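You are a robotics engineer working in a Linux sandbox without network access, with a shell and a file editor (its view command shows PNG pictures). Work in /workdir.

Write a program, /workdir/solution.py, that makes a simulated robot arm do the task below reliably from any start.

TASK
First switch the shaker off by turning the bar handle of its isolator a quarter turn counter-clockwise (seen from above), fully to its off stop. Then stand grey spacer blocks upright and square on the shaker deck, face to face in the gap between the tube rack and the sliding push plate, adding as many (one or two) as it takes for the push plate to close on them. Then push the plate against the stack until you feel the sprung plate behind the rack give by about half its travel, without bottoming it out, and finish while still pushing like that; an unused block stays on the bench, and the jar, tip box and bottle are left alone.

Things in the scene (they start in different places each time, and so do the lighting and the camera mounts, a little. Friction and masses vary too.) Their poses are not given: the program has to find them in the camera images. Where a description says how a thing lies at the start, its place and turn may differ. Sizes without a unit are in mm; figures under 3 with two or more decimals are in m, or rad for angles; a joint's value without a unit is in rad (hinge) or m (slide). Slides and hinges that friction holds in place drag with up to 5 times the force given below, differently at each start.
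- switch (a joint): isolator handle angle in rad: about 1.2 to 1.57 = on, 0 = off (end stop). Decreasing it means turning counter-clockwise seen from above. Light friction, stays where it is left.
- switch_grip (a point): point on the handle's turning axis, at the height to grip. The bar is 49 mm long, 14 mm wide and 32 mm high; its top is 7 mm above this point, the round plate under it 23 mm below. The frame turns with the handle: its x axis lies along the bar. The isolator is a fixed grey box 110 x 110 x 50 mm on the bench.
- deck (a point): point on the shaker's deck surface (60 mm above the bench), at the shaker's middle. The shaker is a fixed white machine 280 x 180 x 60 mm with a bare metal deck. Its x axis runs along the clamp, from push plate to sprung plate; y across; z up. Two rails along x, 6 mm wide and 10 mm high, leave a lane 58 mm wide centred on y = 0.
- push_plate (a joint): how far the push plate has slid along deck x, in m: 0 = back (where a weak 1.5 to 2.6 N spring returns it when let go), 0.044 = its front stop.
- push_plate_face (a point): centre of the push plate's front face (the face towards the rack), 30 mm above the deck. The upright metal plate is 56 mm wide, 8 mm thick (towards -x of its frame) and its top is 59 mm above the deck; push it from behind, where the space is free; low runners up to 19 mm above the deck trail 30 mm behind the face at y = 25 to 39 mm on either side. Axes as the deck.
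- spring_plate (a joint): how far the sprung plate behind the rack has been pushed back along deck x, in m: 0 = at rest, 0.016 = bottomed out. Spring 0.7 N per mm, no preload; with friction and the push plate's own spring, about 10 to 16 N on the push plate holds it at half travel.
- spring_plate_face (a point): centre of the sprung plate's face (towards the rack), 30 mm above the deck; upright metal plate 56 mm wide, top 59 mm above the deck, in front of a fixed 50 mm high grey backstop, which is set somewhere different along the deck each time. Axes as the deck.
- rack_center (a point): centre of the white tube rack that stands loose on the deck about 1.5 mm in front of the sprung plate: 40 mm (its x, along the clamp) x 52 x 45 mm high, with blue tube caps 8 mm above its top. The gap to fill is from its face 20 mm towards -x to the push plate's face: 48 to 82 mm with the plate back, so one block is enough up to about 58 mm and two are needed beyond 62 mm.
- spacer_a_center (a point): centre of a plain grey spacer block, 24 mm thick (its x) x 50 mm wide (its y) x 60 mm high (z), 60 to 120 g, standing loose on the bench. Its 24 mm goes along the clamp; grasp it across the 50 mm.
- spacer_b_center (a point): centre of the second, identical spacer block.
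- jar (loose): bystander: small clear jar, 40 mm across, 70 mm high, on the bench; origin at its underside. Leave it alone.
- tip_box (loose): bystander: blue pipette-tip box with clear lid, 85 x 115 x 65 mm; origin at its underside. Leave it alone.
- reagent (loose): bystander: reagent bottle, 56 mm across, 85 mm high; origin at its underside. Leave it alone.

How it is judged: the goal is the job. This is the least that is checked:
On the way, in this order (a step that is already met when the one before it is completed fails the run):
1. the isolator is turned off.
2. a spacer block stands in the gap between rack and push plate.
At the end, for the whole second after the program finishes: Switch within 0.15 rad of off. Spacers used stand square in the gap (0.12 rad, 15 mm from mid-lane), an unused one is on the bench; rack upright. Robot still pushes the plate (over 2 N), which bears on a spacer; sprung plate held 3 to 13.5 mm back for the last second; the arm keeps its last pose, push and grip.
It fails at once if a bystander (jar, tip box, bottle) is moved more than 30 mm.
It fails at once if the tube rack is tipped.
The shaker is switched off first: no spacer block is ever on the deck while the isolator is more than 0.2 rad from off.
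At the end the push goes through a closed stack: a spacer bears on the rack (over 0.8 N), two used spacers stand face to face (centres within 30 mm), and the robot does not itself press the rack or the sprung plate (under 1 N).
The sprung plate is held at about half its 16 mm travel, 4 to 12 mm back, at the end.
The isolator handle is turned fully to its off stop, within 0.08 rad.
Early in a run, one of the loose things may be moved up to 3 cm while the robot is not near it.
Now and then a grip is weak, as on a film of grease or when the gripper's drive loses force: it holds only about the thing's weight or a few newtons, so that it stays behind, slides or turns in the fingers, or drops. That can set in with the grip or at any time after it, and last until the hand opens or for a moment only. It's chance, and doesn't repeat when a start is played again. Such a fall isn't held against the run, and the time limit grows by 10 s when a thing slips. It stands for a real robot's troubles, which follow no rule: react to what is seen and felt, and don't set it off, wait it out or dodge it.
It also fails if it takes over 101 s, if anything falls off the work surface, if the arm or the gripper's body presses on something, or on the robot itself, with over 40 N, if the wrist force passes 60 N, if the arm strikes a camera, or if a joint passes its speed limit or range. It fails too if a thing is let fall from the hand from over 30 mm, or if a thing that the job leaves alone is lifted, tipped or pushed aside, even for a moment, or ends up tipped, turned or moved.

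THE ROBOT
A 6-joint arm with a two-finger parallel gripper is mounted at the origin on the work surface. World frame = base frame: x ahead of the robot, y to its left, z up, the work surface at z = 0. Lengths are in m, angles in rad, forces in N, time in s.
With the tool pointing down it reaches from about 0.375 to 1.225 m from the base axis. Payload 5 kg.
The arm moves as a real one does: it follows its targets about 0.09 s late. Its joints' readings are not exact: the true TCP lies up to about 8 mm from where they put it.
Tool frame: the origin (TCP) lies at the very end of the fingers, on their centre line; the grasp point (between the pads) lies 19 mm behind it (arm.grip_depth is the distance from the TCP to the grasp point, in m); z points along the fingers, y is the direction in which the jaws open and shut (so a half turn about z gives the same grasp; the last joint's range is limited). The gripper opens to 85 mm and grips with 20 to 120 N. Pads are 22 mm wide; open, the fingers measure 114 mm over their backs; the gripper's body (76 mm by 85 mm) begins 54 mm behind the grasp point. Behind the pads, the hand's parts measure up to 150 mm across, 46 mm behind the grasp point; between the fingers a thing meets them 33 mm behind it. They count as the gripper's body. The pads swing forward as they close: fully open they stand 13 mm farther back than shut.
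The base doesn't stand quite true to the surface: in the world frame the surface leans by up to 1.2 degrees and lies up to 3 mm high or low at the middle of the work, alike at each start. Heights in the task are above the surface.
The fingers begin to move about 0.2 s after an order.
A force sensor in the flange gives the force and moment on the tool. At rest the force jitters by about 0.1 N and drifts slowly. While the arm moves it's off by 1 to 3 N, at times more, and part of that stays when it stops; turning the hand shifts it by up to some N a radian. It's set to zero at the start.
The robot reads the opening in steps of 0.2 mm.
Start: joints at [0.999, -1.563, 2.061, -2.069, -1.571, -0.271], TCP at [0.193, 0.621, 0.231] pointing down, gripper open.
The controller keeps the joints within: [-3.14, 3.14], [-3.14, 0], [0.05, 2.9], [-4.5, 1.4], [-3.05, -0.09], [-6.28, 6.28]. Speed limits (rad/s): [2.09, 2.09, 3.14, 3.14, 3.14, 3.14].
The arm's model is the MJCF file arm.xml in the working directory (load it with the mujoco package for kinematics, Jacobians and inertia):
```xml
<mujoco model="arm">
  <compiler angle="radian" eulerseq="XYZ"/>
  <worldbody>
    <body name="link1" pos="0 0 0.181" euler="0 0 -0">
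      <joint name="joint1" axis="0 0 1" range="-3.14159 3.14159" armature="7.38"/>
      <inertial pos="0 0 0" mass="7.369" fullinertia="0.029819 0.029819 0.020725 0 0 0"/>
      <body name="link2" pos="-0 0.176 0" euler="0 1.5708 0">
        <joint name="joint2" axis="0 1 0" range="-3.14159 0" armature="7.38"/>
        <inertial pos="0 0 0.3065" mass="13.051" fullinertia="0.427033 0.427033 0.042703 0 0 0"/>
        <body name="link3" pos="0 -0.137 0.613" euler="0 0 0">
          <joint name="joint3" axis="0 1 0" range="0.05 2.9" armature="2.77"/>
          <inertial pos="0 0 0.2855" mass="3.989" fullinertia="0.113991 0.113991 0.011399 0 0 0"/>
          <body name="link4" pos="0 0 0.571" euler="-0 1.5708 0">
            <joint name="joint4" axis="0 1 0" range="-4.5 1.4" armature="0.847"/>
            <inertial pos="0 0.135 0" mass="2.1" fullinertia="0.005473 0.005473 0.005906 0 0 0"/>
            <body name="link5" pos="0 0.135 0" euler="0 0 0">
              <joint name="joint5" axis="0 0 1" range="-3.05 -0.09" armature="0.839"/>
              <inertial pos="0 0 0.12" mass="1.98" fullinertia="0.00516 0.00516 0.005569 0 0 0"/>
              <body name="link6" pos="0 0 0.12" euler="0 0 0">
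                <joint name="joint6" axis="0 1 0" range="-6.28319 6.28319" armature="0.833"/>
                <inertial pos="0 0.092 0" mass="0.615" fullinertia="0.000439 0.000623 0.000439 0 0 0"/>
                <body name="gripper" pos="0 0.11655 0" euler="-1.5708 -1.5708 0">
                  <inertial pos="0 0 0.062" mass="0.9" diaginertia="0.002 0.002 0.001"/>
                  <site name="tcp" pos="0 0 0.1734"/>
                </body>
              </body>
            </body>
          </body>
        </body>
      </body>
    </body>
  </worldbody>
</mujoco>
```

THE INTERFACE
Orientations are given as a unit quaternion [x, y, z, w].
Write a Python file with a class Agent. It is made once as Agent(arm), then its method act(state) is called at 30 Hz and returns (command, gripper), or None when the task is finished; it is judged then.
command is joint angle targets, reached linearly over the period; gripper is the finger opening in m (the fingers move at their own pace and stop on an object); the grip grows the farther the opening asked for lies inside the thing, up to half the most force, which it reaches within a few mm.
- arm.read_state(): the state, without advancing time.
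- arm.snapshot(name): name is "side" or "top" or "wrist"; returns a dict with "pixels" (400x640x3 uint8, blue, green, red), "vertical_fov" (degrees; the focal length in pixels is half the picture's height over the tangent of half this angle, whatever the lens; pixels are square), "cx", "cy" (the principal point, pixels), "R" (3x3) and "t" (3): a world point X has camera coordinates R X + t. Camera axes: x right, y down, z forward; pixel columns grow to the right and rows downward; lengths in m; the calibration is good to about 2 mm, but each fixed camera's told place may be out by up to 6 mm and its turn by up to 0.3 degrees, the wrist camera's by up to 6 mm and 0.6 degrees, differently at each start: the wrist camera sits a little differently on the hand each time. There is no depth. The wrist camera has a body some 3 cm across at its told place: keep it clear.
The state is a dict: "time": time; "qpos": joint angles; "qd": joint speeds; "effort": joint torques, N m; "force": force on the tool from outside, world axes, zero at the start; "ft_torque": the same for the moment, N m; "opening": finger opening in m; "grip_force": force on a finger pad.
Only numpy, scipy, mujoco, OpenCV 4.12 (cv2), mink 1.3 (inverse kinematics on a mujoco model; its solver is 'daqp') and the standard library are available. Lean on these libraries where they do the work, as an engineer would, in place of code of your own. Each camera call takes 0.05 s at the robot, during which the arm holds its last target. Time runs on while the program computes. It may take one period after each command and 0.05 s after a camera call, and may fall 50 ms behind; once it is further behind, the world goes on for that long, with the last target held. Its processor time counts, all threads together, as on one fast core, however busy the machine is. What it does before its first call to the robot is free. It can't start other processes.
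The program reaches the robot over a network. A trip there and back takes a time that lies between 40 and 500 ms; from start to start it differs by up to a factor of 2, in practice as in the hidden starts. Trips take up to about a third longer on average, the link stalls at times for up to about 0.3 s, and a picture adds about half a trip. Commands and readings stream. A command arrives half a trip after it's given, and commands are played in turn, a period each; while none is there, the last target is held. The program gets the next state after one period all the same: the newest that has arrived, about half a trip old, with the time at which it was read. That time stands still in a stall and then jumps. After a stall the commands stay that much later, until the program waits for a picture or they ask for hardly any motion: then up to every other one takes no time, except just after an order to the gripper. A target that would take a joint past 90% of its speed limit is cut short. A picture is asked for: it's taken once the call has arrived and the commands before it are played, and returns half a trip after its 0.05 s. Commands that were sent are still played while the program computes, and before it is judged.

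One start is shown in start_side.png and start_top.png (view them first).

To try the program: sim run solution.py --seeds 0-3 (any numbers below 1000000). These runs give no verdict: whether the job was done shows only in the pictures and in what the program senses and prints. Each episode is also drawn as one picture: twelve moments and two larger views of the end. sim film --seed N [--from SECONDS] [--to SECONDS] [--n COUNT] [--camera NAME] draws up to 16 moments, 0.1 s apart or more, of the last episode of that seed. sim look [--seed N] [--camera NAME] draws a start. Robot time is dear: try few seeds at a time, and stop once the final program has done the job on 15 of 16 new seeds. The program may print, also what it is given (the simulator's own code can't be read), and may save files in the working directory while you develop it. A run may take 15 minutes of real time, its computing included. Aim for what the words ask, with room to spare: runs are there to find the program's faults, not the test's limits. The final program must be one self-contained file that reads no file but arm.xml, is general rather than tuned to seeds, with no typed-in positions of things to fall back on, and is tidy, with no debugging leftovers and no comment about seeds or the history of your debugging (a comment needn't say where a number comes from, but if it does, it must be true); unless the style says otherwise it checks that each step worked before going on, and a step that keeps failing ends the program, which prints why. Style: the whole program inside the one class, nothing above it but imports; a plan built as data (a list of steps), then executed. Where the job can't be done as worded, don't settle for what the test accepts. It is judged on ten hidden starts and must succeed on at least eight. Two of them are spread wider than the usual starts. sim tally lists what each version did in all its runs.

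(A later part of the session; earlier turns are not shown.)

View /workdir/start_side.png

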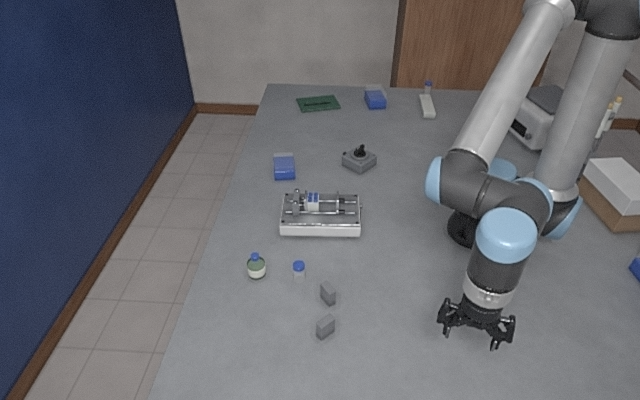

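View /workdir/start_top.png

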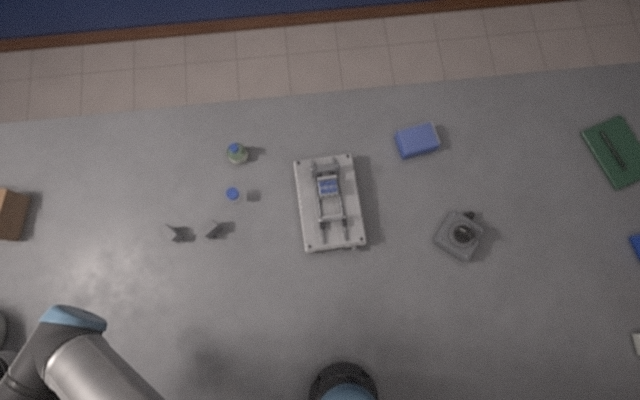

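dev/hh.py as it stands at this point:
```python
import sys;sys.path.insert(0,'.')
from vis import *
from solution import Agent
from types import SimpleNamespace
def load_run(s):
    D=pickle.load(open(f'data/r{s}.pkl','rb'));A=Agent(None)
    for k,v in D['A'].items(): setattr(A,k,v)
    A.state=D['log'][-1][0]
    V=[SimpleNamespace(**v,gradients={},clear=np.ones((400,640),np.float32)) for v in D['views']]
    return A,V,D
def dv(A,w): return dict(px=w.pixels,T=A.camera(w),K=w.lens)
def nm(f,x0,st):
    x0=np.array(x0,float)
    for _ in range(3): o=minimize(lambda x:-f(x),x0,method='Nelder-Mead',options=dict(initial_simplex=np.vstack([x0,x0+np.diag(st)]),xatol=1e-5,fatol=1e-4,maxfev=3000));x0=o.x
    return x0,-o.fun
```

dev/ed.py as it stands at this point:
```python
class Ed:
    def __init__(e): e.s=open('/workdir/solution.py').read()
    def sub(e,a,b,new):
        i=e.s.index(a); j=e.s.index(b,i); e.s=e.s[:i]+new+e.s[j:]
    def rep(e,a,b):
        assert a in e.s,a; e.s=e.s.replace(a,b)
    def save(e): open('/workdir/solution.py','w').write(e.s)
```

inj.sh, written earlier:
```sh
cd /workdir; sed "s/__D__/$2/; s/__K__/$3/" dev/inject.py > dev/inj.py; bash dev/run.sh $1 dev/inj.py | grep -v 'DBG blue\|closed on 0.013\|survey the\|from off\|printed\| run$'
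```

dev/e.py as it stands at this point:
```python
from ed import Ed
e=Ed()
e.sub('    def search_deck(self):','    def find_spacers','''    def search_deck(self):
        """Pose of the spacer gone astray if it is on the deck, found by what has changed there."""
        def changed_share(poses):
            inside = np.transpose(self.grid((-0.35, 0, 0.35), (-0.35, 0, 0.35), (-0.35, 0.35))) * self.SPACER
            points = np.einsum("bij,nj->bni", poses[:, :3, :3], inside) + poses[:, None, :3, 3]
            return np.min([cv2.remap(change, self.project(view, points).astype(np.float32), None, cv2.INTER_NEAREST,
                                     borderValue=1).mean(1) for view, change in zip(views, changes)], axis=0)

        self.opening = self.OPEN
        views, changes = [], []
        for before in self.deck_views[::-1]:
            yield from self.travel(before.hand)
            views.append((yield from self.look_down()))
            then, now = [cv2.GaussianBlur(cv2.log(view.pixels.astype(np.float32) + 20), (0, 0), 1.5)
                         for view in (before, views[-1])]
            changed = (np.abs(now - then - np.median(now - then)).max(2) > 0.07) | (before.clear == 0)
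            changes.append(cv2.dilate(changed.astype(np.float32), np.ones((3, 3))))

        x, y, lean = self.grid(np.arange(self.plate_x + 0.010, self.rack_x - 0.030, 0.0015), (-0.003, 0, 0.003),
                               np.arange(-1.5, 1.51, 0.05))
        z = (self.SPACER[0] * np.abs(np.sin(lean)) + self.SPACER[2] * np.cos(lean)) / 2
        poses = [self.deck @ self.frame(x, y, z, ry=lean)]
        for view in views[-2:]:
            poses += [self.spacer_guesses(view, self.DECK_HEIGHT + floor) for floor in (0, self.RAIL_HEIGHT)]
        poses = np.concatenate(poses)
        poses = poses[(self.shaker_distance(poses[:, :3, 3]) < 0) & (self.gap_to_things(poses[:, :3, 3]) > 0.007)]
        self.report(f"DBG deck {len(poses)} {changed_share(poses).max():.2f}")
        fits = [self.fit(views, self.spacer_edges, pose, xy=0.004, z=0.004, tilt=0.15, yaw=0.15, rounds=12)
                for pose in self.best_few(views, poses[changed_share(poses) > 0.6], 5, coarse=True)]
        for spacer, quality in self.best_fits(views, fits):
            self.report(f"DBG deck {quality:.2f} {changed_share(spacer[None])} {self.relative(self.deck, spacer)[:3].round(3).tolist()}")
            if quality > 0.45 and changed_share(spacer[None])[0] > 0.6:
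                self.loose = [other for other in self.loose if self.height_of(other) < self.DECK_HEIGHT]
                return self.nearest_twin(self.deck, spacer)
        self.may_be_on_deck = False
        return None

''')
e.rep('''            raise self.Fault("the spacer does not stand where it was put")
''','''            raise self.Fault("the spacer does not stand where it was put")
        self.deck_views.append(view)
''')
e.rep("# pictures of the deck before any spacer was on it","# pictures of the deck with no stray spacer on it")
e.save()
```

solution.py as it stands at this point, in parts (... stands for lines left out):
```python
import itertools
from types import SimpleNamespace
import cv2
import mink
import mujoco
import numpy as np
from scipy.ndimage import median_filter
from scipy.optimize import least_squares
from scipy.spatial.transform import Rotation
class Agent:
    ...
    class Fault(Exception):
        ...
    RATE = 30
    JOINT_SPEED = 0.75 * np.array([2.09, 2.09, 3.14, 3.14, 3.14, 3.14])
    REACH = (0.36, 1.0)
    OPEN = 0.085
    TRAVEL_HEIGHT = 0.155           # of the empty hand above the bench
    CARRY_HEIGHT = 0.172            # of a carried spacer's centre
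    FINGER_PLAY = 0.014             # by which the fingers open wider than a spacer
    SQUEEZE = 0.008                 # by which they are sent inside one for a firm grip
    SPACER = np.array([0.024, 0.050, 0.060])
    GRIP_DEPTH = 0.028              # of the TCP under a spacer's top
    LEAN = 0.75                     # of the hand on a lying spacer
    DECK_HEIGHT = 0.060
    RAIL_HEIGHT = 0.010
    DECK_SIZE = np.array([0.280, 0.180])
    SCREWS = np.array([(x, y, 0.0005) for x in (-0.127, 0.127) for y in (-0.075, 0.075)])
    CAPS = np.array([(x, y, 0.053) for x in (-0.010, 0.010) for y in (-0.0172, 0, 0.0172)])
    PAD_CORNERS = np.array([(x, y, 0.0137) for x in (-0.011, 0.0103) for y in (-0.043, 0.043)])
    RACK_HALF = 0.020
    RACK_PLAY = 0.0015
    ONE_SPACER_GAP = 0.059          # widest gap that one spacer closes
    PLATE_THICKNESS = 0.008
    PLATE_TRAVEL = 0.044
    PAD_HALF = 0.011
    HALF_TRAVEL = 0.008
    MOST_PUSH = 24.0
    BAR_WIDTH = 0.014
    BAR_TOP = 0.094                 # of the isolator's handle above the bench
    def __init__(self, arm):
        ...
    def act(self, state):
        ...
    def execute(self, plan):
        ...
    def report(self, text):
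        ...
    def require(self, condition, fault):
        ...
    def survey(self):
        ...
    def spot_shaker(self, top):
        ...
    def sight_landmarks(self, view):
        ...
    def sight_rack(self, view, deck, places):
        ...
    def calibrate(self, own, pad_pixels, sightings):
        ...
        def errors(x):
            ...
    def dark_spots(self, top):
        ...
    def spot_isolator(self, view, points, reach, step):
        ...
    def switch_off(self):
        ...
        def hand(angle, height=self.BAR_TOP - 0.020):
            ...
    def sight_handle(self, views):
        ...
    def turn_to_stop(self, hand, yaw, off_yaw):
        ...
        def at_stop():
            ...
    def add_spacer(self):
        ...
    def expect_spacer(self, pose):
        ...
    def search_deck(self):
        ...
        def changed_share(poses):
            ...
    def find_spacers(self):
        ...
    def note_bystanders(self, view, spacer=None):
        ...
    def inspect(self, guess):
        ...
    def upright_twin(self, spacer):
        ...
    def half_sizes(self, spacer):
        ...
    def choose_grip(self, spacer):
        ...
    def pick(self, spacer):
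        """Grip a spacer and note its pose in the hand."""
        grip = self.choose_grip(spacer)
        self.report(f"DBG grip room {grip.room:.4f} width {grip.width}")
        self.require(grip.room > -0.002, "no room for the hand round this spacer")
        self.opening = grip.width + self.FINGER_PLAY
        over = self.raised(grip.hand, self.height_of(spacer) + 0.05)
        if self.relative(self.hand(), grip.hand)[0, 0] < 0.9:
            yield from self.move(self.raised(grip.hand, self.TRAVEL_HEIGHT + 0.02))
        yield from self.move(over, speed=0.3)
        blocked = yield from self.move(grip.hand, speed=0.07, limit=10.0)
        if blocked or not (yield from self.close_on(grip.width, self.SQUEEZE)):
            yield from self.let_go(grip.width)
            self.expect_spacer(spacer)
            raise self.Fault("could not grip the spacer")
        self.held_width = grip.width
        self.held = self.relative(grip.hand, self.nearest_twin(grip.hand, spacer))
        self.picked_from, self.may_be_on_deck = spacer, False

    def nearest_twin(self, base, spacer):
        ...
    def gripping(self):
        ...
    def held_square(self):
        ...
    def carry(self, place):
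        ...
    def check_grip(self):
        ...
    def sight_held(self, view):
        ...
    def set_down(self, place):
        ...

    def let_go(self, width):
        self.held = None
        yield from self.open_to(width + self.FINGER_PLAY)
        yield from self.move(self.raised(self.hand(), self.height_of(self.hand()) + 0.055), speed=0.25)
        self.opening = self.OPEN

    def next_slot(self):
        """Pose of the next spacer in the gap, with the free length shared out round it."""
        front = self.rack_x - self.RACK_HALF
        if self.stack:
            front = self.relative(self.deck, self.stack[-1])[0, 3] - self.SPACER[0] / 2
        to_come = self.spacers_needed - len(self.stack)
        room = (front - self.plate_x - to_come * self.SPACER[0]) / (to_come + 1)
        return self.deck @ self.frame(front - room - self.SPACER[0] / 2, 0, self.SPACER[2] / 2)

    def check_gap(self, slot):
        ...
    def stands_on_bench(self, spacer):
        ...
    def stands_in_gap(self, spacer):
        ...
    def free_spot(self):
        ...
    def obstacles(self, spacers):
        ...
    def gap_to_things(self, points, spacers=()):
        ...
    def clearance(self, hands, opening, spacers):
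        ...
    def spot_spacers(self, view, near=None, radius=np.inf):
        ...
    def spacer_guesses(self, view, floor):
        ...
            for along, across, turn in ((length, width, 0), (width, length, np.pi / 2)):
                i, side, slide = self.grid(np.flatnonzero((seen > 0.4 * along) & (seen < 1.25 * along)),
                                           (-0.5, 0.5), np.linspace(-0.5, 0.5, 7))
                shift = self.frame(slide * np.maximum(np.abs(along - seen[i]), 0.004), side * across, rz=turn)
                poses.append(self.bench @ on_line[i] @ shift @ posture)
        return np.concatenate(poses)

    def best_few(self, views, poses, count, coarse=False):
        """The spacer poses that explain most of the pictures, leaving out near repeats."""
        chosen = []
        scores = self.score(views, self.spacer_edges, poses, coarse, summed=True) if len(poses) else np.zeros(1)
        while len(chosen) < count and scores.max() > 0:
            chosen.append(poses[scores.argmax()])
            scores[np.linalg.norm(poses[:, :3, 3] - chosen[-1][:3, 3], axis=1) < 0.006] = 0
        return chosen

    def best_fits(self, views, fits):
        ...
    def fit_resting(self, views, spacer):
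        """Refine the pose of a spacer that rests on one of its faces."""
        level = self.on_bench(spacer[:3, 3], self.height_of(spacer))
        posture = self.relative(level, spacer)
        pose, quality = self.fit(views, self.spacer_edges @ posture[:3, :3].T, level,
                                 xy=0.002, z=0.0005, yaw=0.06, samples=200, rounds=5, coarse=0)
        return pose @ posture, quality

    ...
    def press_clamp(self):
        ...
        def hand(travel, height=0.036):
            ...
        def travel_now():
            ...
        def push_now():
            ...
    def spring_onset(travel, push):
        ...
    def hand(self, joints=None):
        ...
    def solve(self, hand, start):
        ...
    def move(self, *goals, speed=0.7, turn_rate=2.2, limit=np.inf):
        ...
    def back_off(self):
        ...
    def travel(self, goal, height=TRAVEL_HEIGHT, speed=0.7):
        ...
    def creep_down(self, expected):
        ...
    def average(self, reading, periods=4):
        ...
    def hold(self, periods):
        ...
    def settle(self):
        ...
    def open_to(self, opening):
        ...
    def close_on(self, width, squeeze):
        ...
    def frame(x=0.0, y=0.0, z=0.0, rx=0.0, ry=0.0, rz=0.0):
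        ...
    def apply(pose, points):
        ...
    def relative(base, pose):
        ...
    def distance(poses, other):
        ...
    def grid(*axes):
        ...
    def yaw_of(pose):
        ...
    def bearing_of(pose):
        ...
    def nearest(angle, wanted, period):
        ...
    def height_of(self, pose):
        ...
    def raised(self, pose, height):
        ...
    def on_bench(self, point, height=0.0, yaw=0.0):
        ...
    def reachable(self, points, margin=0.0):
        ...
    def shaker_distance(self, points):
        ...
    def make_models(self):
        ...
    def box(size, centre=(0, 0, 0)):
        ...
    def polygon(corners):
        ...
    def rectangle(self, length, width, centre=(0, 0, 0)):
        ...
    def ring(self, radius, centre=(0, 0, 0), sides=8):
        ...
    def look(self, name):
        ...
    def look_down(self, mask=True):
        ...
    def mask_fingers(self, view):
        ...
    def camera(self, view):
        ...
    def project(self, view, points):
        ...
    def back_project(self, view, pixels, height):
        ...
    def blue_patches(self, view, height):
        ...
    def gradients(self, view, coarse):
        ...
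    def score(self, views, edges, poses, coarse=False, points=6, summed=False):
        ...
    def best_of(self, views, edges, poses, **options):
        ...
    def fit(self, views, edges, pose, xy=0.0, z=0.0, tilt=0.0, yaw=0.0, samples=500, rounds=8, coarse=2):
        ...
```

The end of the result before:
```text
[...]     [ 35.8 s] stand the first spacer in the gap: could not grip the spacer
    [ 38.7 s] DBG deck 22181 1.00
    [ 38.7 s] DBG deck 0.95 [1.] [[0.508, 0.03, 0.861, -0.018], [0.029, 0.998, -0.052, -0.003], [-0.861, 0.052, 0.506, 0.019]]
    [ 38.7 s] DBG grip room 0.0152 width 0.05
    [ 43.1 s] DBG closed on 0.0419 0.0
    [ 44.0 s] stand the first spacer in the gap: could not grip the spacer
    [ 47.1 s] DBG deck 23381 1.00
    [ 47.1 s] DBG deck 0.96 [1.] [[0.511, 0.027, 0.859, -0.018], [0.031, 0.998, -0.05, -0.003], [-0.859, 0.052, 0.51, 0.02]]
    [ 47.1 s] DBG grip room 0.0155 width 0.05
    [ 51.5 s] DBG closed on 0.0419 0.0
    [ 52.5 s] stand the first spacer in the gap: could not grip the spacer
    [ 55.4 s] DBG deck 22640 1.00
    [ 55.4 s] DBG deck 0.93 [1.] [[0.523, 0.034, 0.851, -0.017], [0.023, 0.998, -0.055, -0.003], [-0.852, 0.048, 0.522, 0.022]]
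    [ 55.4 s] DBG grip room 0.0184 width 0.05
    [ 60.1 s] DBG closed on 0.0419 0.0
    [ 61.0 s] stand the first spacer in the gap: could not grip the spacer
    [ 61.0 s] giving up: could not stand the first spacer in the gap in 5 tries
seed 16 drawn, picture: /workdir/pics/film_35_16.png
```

```bash
cd /workdir && python - <<'E'
import sys; sys.path.insert(0,'dev')
import pickle,cv2,numpy as np
ims=[]
for s,lo,hi in((15,40,44),(16,28,31)):
    D=pickle.load(open(f'data/r{s}.pkl','rb'))
    print([(i,v['name'],round(v['time'],1)) for i,v in enumerate(D['views'])])
    V=D['views']
    sel=[v['pixels'][:280,140:500] for v in V if lo<v['time']<hi]
    while len(sel)<3: sel.append(0*sel[0])
    ims.append(np.hstack(sel[:3]))
cv2.imwrite('dev/a.png',cv2.resize(np.vstack(ims),None,fx=1.75,fy=1.75,interpolation=cv2.INTER_CUBIC))
E
```

View /workdir/dev/a.png

```text
[(0, 'top', 0.0), (1, 'wrist', 0.0), (2, 'wrist', 2.6), (3, 'wrist', 4.5), (4, 'wrist', 6.1), (5, 'wrist', 7.0), (6, 'wrist', 14.5), (7, 'wrist', 16.6), (8, 'side', 16.8), (9, 'wrist', 18.5), (10, 'wrist', 23.1), (11, 'wrist', 30.4), (12, 'wrist', 32.2), (13, 'wrist', 37.3), (14, 'wrist', 40.5), (15, 'wrist', 41.5), (16, 'wrist', 43.4), (17, 'wrist', 49.6), (18, 'wrist', 50.6), (19, 'wrist', 52.4), (20, 'wrist', 61.0)]
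[(0, 'top', 0.0), (1, 'wrist', 0.0), (2, 'wrist', 2.7), (3, 'wrist', 4.6), (4, 'wrist', 6.3), (5, 'wrist', 7.2), (6, 'wrist', 15.0), (7, 'wrist', 17.4), (8, 'side', 17.6), (9, 'wrist', 19.6), (10, 'wrist', 25.1), (11, 'wrist', 28.3), (12, 'wrist', 30.1), (13, 'wrist', 36.6), (14, 'wrist', 38.4), (15, 'wrist', 44.9), (16, 'wrist', 46.9), (17, 'wrist', 53.3), (18, 'wrist', 55.1)]
```

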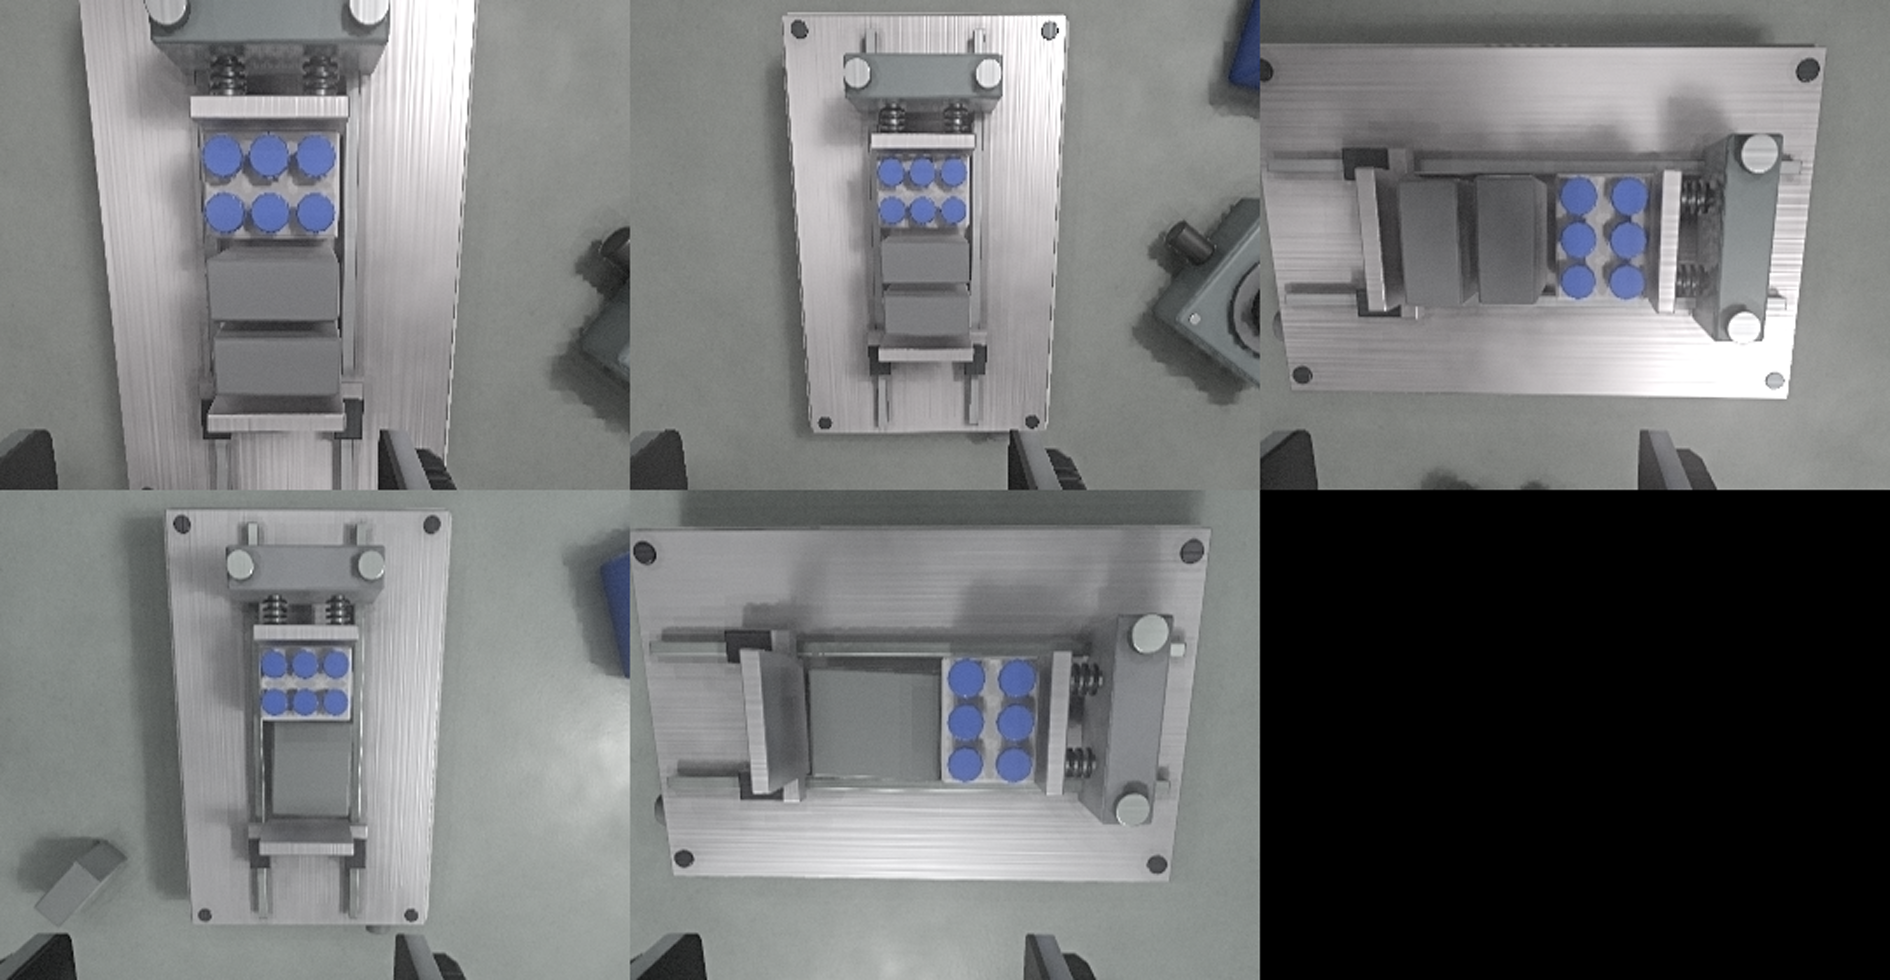

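```bash
cd /workdir/dev && cat > t13.py <<'E'
import os; os.chdir('/workdir')
import sys; sys.path.insert(0,'dev')
from hh import *
for s,pairs,n in((15,[(11,14),(3,15),(2,16)],1),(15,[(11,17),(3,18),(2,19)],1),(16,[(3,11),(2,12)],0),(16,[(3,13),(2,14)],0)):
  for mode in (0,1,2):
    A,V,D=load_run(s); A.stack=A.stack[:n]; A.may_lie=True
    views=[V[b] for a,b in pairs]
    for a,b in pairs:
        A.mask_fingers(V[a]);A.mask_fingers(V[b])
        then,now=[cv2.GaussianBlur(cv2.log(v.pixels.astype(np.float32)+20),(0,0),1.5) for v in (V[a],V[b])]
        ch=(np.abs(now-then-np.median(now-then)).max(2)>0.07)
        if mode==1: V[b].clear*=cv2.dilate(ch.astype(np.float32),np.ones((3,3)))
        if mode==2:
            for c in (True,False):
                g,h=A.gradients(V[b],c),A.gradients(V[a],c)
                g*=np.clip(np.linalg.norm(g-h,axis=2)/(np.linalg.norm(g,axis=2)+1e-6),0,1)[...,None]
    front=A.rack_x-.02 if not n else A.relative(A.deck,A.stack[0])[0,3]-.012
    out=[]
    for lean in np.r_[0,np.pi/2,np.arange(.4,1.4,.15),-np.arange(.4,1.4,.15)]:
        hx,_,hz=np.abs(A.frame(ry=lean)[:3,:3])@A.SPACER/2
        lo,hi=A.plate_x+hx,front-hx
        if lo>hi+.003: continue
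        xs=np.arange(lo-.002,hi+.003,.001) if lean in(0,np.pi/2) else np.arange(-.002,.003,.001)+(hi if lean>0 else lo)
        x,y,yaw=A.grid(xs,np.arange(-.004,.0045,.001),np.arange(-.12,.13,.03))
        P=A.deck@A.frame(x,y,hz,rz=yaw)@A.frame(ry=lean)
        sc=A.score(views,A.spacer_edges,P,summed=True)
        out.append((round(float(lean),2),int(sc.max()),round(float(A.score(views,A.spacer_edges,P[sc.argmax()][None])[0]),2)))
    print(s,mode,out)
E
python t13.py
```

```text
15 0 [(0.0, 17, 0.74)]
15 1 [(0.0, 16, 0.7)]
15 2 [(0.0, 15, 0.67)]
15 0 [(0.0, 20, 0.81)]
15 1 [(0.0, 20, 0.79)]
15 2 [(0.0, 15, 0.67)]
16 0 [(0.0, 17, 0.79), (1.57, 26, 0.98), (0.4, 10, 0.56), (0.55, 10, 0.55), (0.7, 9, 0.52), (0.85, 15, 0.65), (1.0, 20, 0.77), (1.15, 21, 0.78), (1.3, 20, 0.77), (-0.4, 13, 0.6), (-0.55, 11, 0.56), (-0.7, 13, 0.61), (-0.85, 10, 0.55), (-1.0, 12, 0.6), (-1.15, 10, 0.55), (-1.3, 14, 0.75)]
16 1 [(0.0, 16, 0.74), (1.57, 26, 0.98), (0.4, 9, 0.55), (0.55, 9, 0.52), (0.7, 8, 0.5), (0.85, 15, 0.65), (1.0, 21, 0.77), (1.15, 20, 0.75), (1.3, 19, 0.74), (-0.4, 12, 0.59), (-0.55, 9, 0.52), (-0.7, 11, 0.57), (-0.85, 10, 0.55), (-1.0, 12, 0.59), (-1.15, 10, 0.54), (-1.3, 15, 0.75)]
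16 2 [(0.0, 3, 0.4), (1.57, 13, 0.64), (0.4, 0, 0.29), (0.55, 0, 0.31), (0.7, 3, 0.38), (0.85, 7, 0.46), (1.0, 8, 0.49), (1.15, 8, 0.49), (1.3, 6, 0.44), (-0.4, 2, 0.34), (-0.55, 2, 0.35), (-0.7, 3, 0.37), (-0.85, 4, 0.38), (-1.0, 4, 0.4), (-1.15, 4, 0.41), (-1.3, 7, 0.51)]
16 0 [(0.0, 16, 0.75), (1.57, 25, 0.97), (0.4, 10, 0.56), (0.55, 10, 0.55), (0.7, 9, 0.52), (0.85, 15, 0.64), (1.0, 19, 0.74), (1.15, 20, 0.76), (1.3, 19, 0.74), (-0.4, 13, 0.61), (-0.55, 11, 0.57), (-0.7, 11, 0.57), (-0.85, 11, 0.57), (-1.0, 10, 0.56), (-1.15, 8, 0.51), (-1.3, 14, 0.75)]
16 1 [(0.0, 16, 0.74), (1.57, 24, 0.93), (0.4, 9, 0.54), (0.55, 9, 0.52), (0.7, 8, 0.49), (0.85, 14, 0.62), (1.0, 18, 0.71), (1.15, 18, 0.72), (1.3, 17, 0.72), (-0.4, 12, 0.57), (-0.55, 8, 0.5), (-0.7, 9, 0.51), (-0.85, 9, 0.52), (-1.0, 10, 0.56), (-1.15, 8, 0.5), (-1.3, 14, 0.75)]
16 2 [(0.0, 4, 0.42), (1.57, 13, 0.64), (0.4, 0, 0.33), (0.55, 1, 0.32), (0.7, 4, 0.4), (0.85, 7, 0.47), (1.0, 8, 0.49), (1.15, 6, 0.44), (1.3, 5, 0.43), (-0.4, 2, 0.34), (-0.55, 2, 0.34), (-0.7, 2, 0.36), (-0.85, 4, 0.4), (-1.0, 4, 0.41), (-1.15, 3, 0.38), (-1.3, 6, 0.51)]
```

```bash
cd /workdir && cat > dev/e.py <<'E'
from ed import Ed
e=Ed()
e.sub('''        x, y, lean = self.grid(np.arange(self.plate_x + 0.010''','''        for spacer, quality in self.best_fits(views, fits):''','''        poses = self.deck_guesses(views[-2:])
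        poses = poses[changed_share(poses) > 0.6]
        fits = [self.fit_resting(views, pose) for pose in self.best_few(views, poses, 5)]
''')
e.rep('''    def find_spacers''','''    def deck_guesses(self, views):
        """Poses in which a spacer can come to rest on the deck."""
        # In the lane it stands, lies, leans on one end of the gap or has one side up on a rail.
        leans = np.arange(0.4, 1.4, 0.1)
        postures = [(0, 0), (0, np.pi / 2), (-0.2, 0), (0.2, 0)] + [(0, lean) for lean in np.r_[-leans, leans]]
        poses = []
        for roll, lean in postures:
            posture = self.frame(rx=roll, ry=lean)
            length, _, height = np.abs(posture[:3, :3]) @ self.SPACER
            places = np.arange(self.plate_x + length / 2 - 0.002, self.gap_front() - length / 2 + 0.003, 0.001)
            if 0 < abs(lean) < np.pi / 2:
                places = places[-5:] if lean > 0 else places[:5]
            x, y, yaw = self.grid(places, np.arange(-0.004, 0.0045, 0.001), np.arange(-0.12, 0.13, 0.04))
            poses.append(self.deck @ self.frame(x, y + 0.003 * np.sign(roll), height / 2, rz=yaw) @ posture)
        # Otherwise it rests across the rails or beside them.
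        for view, on_rails in itertools.product(views, (False, True)):
            seen = self.spacer_guesses(view, self.DECK_HEIGHT + on_rails * self.RAIL_HEIGHT)
            over_lane = np.abs(self.relative(self.deck, seen)[:, 1, 3]) < 0.04
            centres = seen[:, :3, 3]
            poses.append(seen[(over_lane == on_rails) & (self.shaker_distance(centres) < 0)
                              & (self.gap_to_things(centres) > 0.007)])
        return np.concatenate(poses)

    def find_spacers''')
e.sub('''    def next_slot(self):''','''        to_come =''','''    def gap_front(self):
        """Where along the deck the gap ends, at the rack or the last spacer."""
        if self.stack:
            return self.relative(self.deck, self.stack[-1])[0, 3] - self.SPACER[0] / 2
        return self.rack_x - self.RACK_HALF

    def next_slot(self):
        """Pose of the next spacer in the gap, with the free length shared out round it."""
        front = self.gap_front()
''')
e.rep('''        self.held = self.relative(grip.hand, self.nearest_twin(grip.hand, spacer))
''','''        held = self.relative(grip.hand, self.nearest_twin(grip.hand, spacer))
        face = np.abs(held[1, :3]).argmax()     # the jaws turn this face flat against them
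        self.held = self.frame(0, 0, 0, *np.cross(held[:3, face], (0, np.sign(held[1, face]), 0))) @ held
''')
e.rep('''    def best_few(self, views, poses, count, coarse=False):''','''    def best_few(self, views, poses, count):''')
e.rep('self.spacer_edges, poses, coarse, summed=True) if','self.spacer_edges, poses, summed=True) if')
e.rep('"""Refine the pose of a spacer that rests on one of its faces."""','"""Refine the place and yaw of a spacer at rest."""')
e.save()
E
(cd dev && python e.py); cat > dev/t14.py <<'E'
import os; os.chdir('/workdir')
import sys,time; sys.path.insert(0,'dev')
from hh import *
for s,pairs,n in((15,[(11,14),(3,15),(2,16)],1),(15,[(11,17),(3,18),(2,19)],1),(16,[(3,11),(2,12)],0),(16,[(3,13),(2,14)],0),(11,[(3,12),(2,11)],0),(14,[(11,14),(3,15),(2,16)],1)):
    A,V,D=load_run(s); A.stack=A.stack[:n]; A.may_lie=True
    for a,b in pairs: A.mask_fingers(V[a]);A.mask_fingers(V[b])
    A.deck_views=[V[a] for a,b in pairs][::-1]; it=iter([V[b] for a,b in pairs])
    def tr(g): return; yield
    def ld(): return next(it); yield
    A.travel=tr;A.look_down=ld
    t=time.time()
    try: next(A.search_deck())
    except StopIteration as e: print(s,None if e.value is None else A.stands_in_gap(e.value),round(time.time()-t,2))
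E
python dev/t14.py
```

```text
[ 61.4 s] DBG deck 0.83 [0.8889] [[1.0, 0.003, 0.0, -0.036], [-0.003, 1.0, 0.0, -0.002], [0.0, -0.0, 1.0, 0.03]]
Traceback (most recent call last):
  File "/workdir/dev/t14.py", line 12, in <module>
    try: next(A.search_deck())
         ~~~~^^^^^^^^^^^^^^^^^
StopIteration: [[ 0.9649  0.2619 -0.0222  0.55  ]
 [-0.2617  0.9651  0.0096  0.0376]
 [ 0.0239 -0.0035  0.9997  0.0951]
 [ 0.      0.      0.      1.    ]]

During handling of the above exception, another exception occurred:

Traceback (most recent call last):
  File "/workdir/dev/t14.py", line 13, in <module>
    except StopIteration as e: print(s,None if e.value is None else A.stands_in_gap(e.value),round(time.time()-t,2))
                                                                    ~~~~~~~~~~~~~~~^^^^^^^^^
  File "/workdir/solution.py", line 632, in stands_in_gap
    wanted = self.SPACER[0] + 0.006 if len(self.stack) + 1 < self.spacers_needed else -0.003
                                       ^^^^^^^^^^^^^^^^^^^^^^^^^^^^^^^^^^^^^^^^^
TypeError: '<' not supported between instances of 'int' and 'NoneType'
```

```bash
cd /workdir && sed -i 's/A.may_lie=True/A.may_lie=True; A.spacers_needed=2/' dev/t14.py && python dev/t14.py && bash dev/inj2.sh 16 0.05 0| grep -v 'DBG found'
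```

```text
[ 61.4 s] DBG deck 0.83 [0.8889] [[1.0, 0.003, 0.0, -0.036], [-0.003, 1.0, 0.0, -0.002], [0.0, -0.0, 1.0, 0.03]]
15 True 0.79
[ 61.4 s] DBG deck 0.87 [0.8333] [[1.0, -0.005, 0.0, -0.036], [0.005, 1.0, 0.0, 0.002], [-0.0, -0.0, 1.0, 0.029]]
15 True 0.72
[ 61.0 s] DBG deck 1.06 [1.] [[0.0, 0.023, 1.0, -0.017], [-0.0, 1.0, -0.023, -0.003], [-1.0, -0.0, 0.0, 0.013]]
16 False 1.73
[ 61.0 s] DBG deck 1.02 [1.] [[0.0, 0.034, 0.999, -0.017], [-0.0, 0.999, -0.034, -0.003], [-1.0, 0.0, 0.0, 0.012]]
16 False 1.03
11 None 0.67
14 None 0.38
seed 16: ran (63.5 s, 0.7 s of it while the program computed)
  peaks (forces smoothed over 0.04 s; joint_speed as a share of its limit): {'wrist_N': 25.05, 'joint_speed': 0.73}
    [  4.9 s] the gap is 69.4 mm and takes 2 spacer(s)
    [  6.7 s] DBG isolator 0.81 [ 0.0066 -0.0036 -0.0014]
    [ 15.2 s] switch the isolator off: done
    [ 17.6 s] DBG rooms [0.086, 0.087, 0.114, 0.114]
    [ 17.6 s] DBG rooms [0.029, 0.037, 0.028, 0.037]
    [ 19.7 s] DBG spacer [0.85] [-0.0025 -0.0006] z 0.0293
    [ 19.7 s] DBG rooms [0.088, 0.088, 0.116, 0.116]
    [ 19.7 s] DBG grip room 0.0882 width 0.05
    [ 22.4 s] DBG closed on 0.0492 63.7
    [ 25.2 s] DBG held [38. 42. 37. 39.] [0.0011 0.     0.0057] 0.022 op 0.0492 gf 63.2
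    [ 25.9 s] INJECT
    [ 26.5 s] DBG down True 0.0281 op 0.0559 gf 3.1
    [ 27.4 s] stand the first spacer in the gap: the spacer slipped out of the fingers
    [ 30.3 s] DBG deck 0.87 [1.] [[1.0, 0.019, -0.004, 0.003], [-0.02, 0.98, -0.199, 0.002], [-0.0, 0.199, 0.98, 0.034]]
    [ 30.3 s] DBG rooms [0.004, 0.004, -0.015, -0.006]
    [ 30.3 s] DBG grip room 0.0042 width 0.05
    [ 34.5 s] DBG closed on 0.0485 64.8
    [ 35.6 s] DBG held [43. 54. 49. 46.] [-0.0011  0.0013 -0.0051] 0.001 op 0.0485 gf 64.3
    [ 39.7 s] DBG down False 0.0038 op 0.0496 gf 16.8
    [ 41.6 s] DBG placed 1.43 [-0.0012  0.0005 -0.0014] 0.001
    [ 41.6 s] stand the first spacer in the gap: done
    [ 43.0 s] DBG spacer [0.95] [-0.0012 -0.0011] z 0.0301
    [ 43.0 s] DBG rooms [0.027, 0.036, 0.028, 0.036]
    [ 43.0 s] DBG grip room 0.0271 width 0.05
    [ 45.8 s] DBG closed on 0.0489 62.8
    [ 47.5 s] DBG held [52. 52. 49. 46.] [-0.     -0.     -0.0012] -0.010 op 0.0489 gf 62.0
    [ 52.6 s] DBG down False -0.0013 op 0.0496 gf 22.4
    [ 54.4 s] DBG placed 1.06 [ 0.0014 -0.0007 -0.0015] 0.005
    [ 54.4 s] stand the second spacer in the gap: done
    [ 60.8 s] DBG closed 0.0229 onset 0.0233
    [ 62.1 s] pushing with 9.3 N; the sprung plate has given 8.0 mm by feel and 8.9 mm by sight 0.86
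    [ 62.1 s] press the clamp: done
seed 16 drawn, picture: /workdir/pics/film_36_16.png
```

```bash
cd /workdir && bash dev/inj.sh 17,18 0.11 0 | grep -v 'DBG found'
```

```text
seed 17: ran (52.03 s, 1.08 s of it while the program computed)
  peaks (forces smoothed over 0.04 s; joint_speed as a share of its limit): {'wrist_N': 14.09, 'joint_speed': 0.74}
    [  5.1 s] the gap is 56.7 mm and takes 1 spacer(s)
    [  7.0 s] DBG isolator 0.72 [-0.0032 -0.0156 -0.0032]
    [ 16.0 s] switch the isolator off: done
    [ 18.5 s] DBG rooms [0.024, 0.026, 0.05, 0.05]
    [ 18.5 s] DBG rooms [0.039, 0.042, 0.026, 0.035]
    [ 20.3 s] DBG spacer [1.19] [0.0002 0.0006] z 0.0305
    [ 20.3 s] DBG rooms [0.023, 0.026, 0.05, 0.05]
    [ 20.3 s] DBG grip room 0.0235 width 0.05
    [ 22.9 s] DBG closed on 0.0492 63.0
    [ 24.1 s] INJECT
    [ 25.6 s] stand the first spacer in the gap: the spacer slipped out of the fingers
    [ 30.1 s] DBG spacer [0.86] [-0.0003 -0.0008] z 0.0304
    [ 30.1 s] DBG rooms [0.039, 0.043, 0.027, 0.036]
    [ 30.1 s] DBG grip room 0.0394 width 0.05
    [ 32.8 s] DBG closed on 0.0492 62.2
    [ 35.2 s] DBG held [45. 44. 45. 45.] [-0.0005  0.     -0.0005] -0.015 op 0.0492 gf 61.8
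    [ 40.4 s] DBG down False -0.0009 op 0.0496 gf 28.1
    [ 42.1 s] DBG placed 1.17 [-0.0008  0.0001 -0.0015] 0.010
    [ 42.1 s] stand the first spacer in the gap: done
    [ 49.5 s] DBG closed 0.0342 onset 0.0339
    [ 50.6 s] pushing with 9.8 N; the sprung plate has given 8.0 mm by feel and 7.2 mm by sight 0.93
    [ 50.6 s] press the clamp: done
seed 18: ran (96.07 s, 1.62 s of it while the program computed)
  peaks (forces smoothed over 0.04 s; joint_speed as a share of its limit): {'wrist_N': 21.01, 'joint_speed': 0.74}
    [  4.9 s] the gap is 81.7 mm and takes 2 spacer(s)
    [  6.9 s] DBG isolator 0.78 [-0.0062 -0.009   0.0043]
    [ 15.6 s] switch the isolator off: done
    [ 18.1 s] DBG rooms [0.009, 0.01, 0.016, 0.017]
    [ 18.1 s] DBG rooms [0.077, 0.086, 0.09, 0.09]
    [ 20.9 s] DBG spacer [1.06] [ 0.0004 -0.0016] z 0.0297
    [ 20.9 s] DBG rooms [0.114, 0.114, 0.089, 0.089]
    [ 20.9 s] DBG grip room 0.1142 width 0.05
    [ 26.5 s] DBG closed on 0.0492 62.7
    [ 27.9 s] INJECT
    [ 29.3 s] stand the first spacer in the gap: the spacer slipped out of the fingers
    [ 33.7 s] stand the first spacer in the gap: no spacer where one was expected
    [ 35.3 s] DBG spacer [0.69] [-0.0013  0.002 ] z 0.0307
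    [ 35.3 s] DBG rooms [0.01, 0.012, 0.018, 0.019]
    [ 35.3 s] DBG grip room 0.0103 width 0.05
    [ 37.8 s] DBG closed on 0.0489 63.9
    [ 39.6 s] DBG held [43. 43. 44. 43.] [ 0.0009 -0.     -0.0016] 0.001 op 0.0489 gf 63.4
    [ 43.8 s] DBG down False 0.0009 op 0.0496 gf 21.3
    [ 45.4 s] DBG placed 1.27 [ 0.0007 -0.0011 -0.0012] -0.007
    [ 45.4 s] stand the first spacer in the gap: done
    [ 48.6 s] DBG rooms [0.049, -0.024, 0.009, -0.003]
    [ 50.4 s] DBG spacer [1.04] [-0.0016 -0.0028] z 0.0123
    [ 50.4 s] DBG rooms [-0.006, -0.025, 0.009, -0.002]
    [ 50.4 s] DBG grip room 0.0093 width 0.05
    [ 53.1 s] DBG closed on 0.0480 62.4
    [ 53.1 s] the spacer cannot go in as it is held: putting it on the bench to grip it anew
    [ 55.6 s] DBG held [49. 49. 49. 49.] [-0.0011  0.      0.    ] -0.039 op 0.0489 gf 31.3
    [ 60.0 s] DBG down False 0.0011 op 0.0496 gf 12.2
    [ 61.6 s] DBG spacer [1.07] [ 0.0005 -0.0005] z 0.0122
    [ 61.6 s] DBG rooms [0.04, 0.048, 0.041, 0.057]
    [ 61.6 s] DBG grip room 0.0396 width 0.05
    [ 65.5 s] DBG closed on 0.0487 61.2
    [ 65.5 s] the spacer cannot go in as it is held: putting it on the bench to grip it anew
    [ 68.1 s] DBG held [40. 38. 38. 30.] [-0.0007 -0.      0.0018] -0.004 op 0.0487 gf 62.0
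    [ 73.7 s] DBG down False -0.0021 op 0.0496 gf 16.0
    [ 75.7 s] DBG spacer [0.87] [-0.0011  0.0008] z 0.0295
    [ 75.7 s] DBG rooms [0.041, 0.041, 0.061, 0.067]
    [ 75.7 s] DBG grip room 0.0411 width 0.05
    [ 78.3 s] DBG closed on 0.0489 63.2
    [ 80.1 s] DBG held [43. 42. 41. 39.] [ 0.0015 -0.      0.0014] 0.009 op 0.0489 gf 62.7
    [ 84.6 s] DBG down False -0.0012 op 0.0496 gf 23.1
    [ 86.3 s] DBG placed 0.89 [ 0.0023 -0.0016  0.0004] 0.022
    [ 86.3 s] stand the second spacer in the gap: done
    [ 93.7 s] DBG closed 0.0352 onset 0.0348
    [ 94.7 s] pushing with 8.5 N; the sprung plate has given 8.0 mm by feel and 6.8 mm by sight 0.75
    [ 94.7 s] press the clamp: done
seed 17 drawn, picture: /workdir/pics/film_38_17.png
seed 18 drawn, picture: /workdir/pics/film_38_18.png
```

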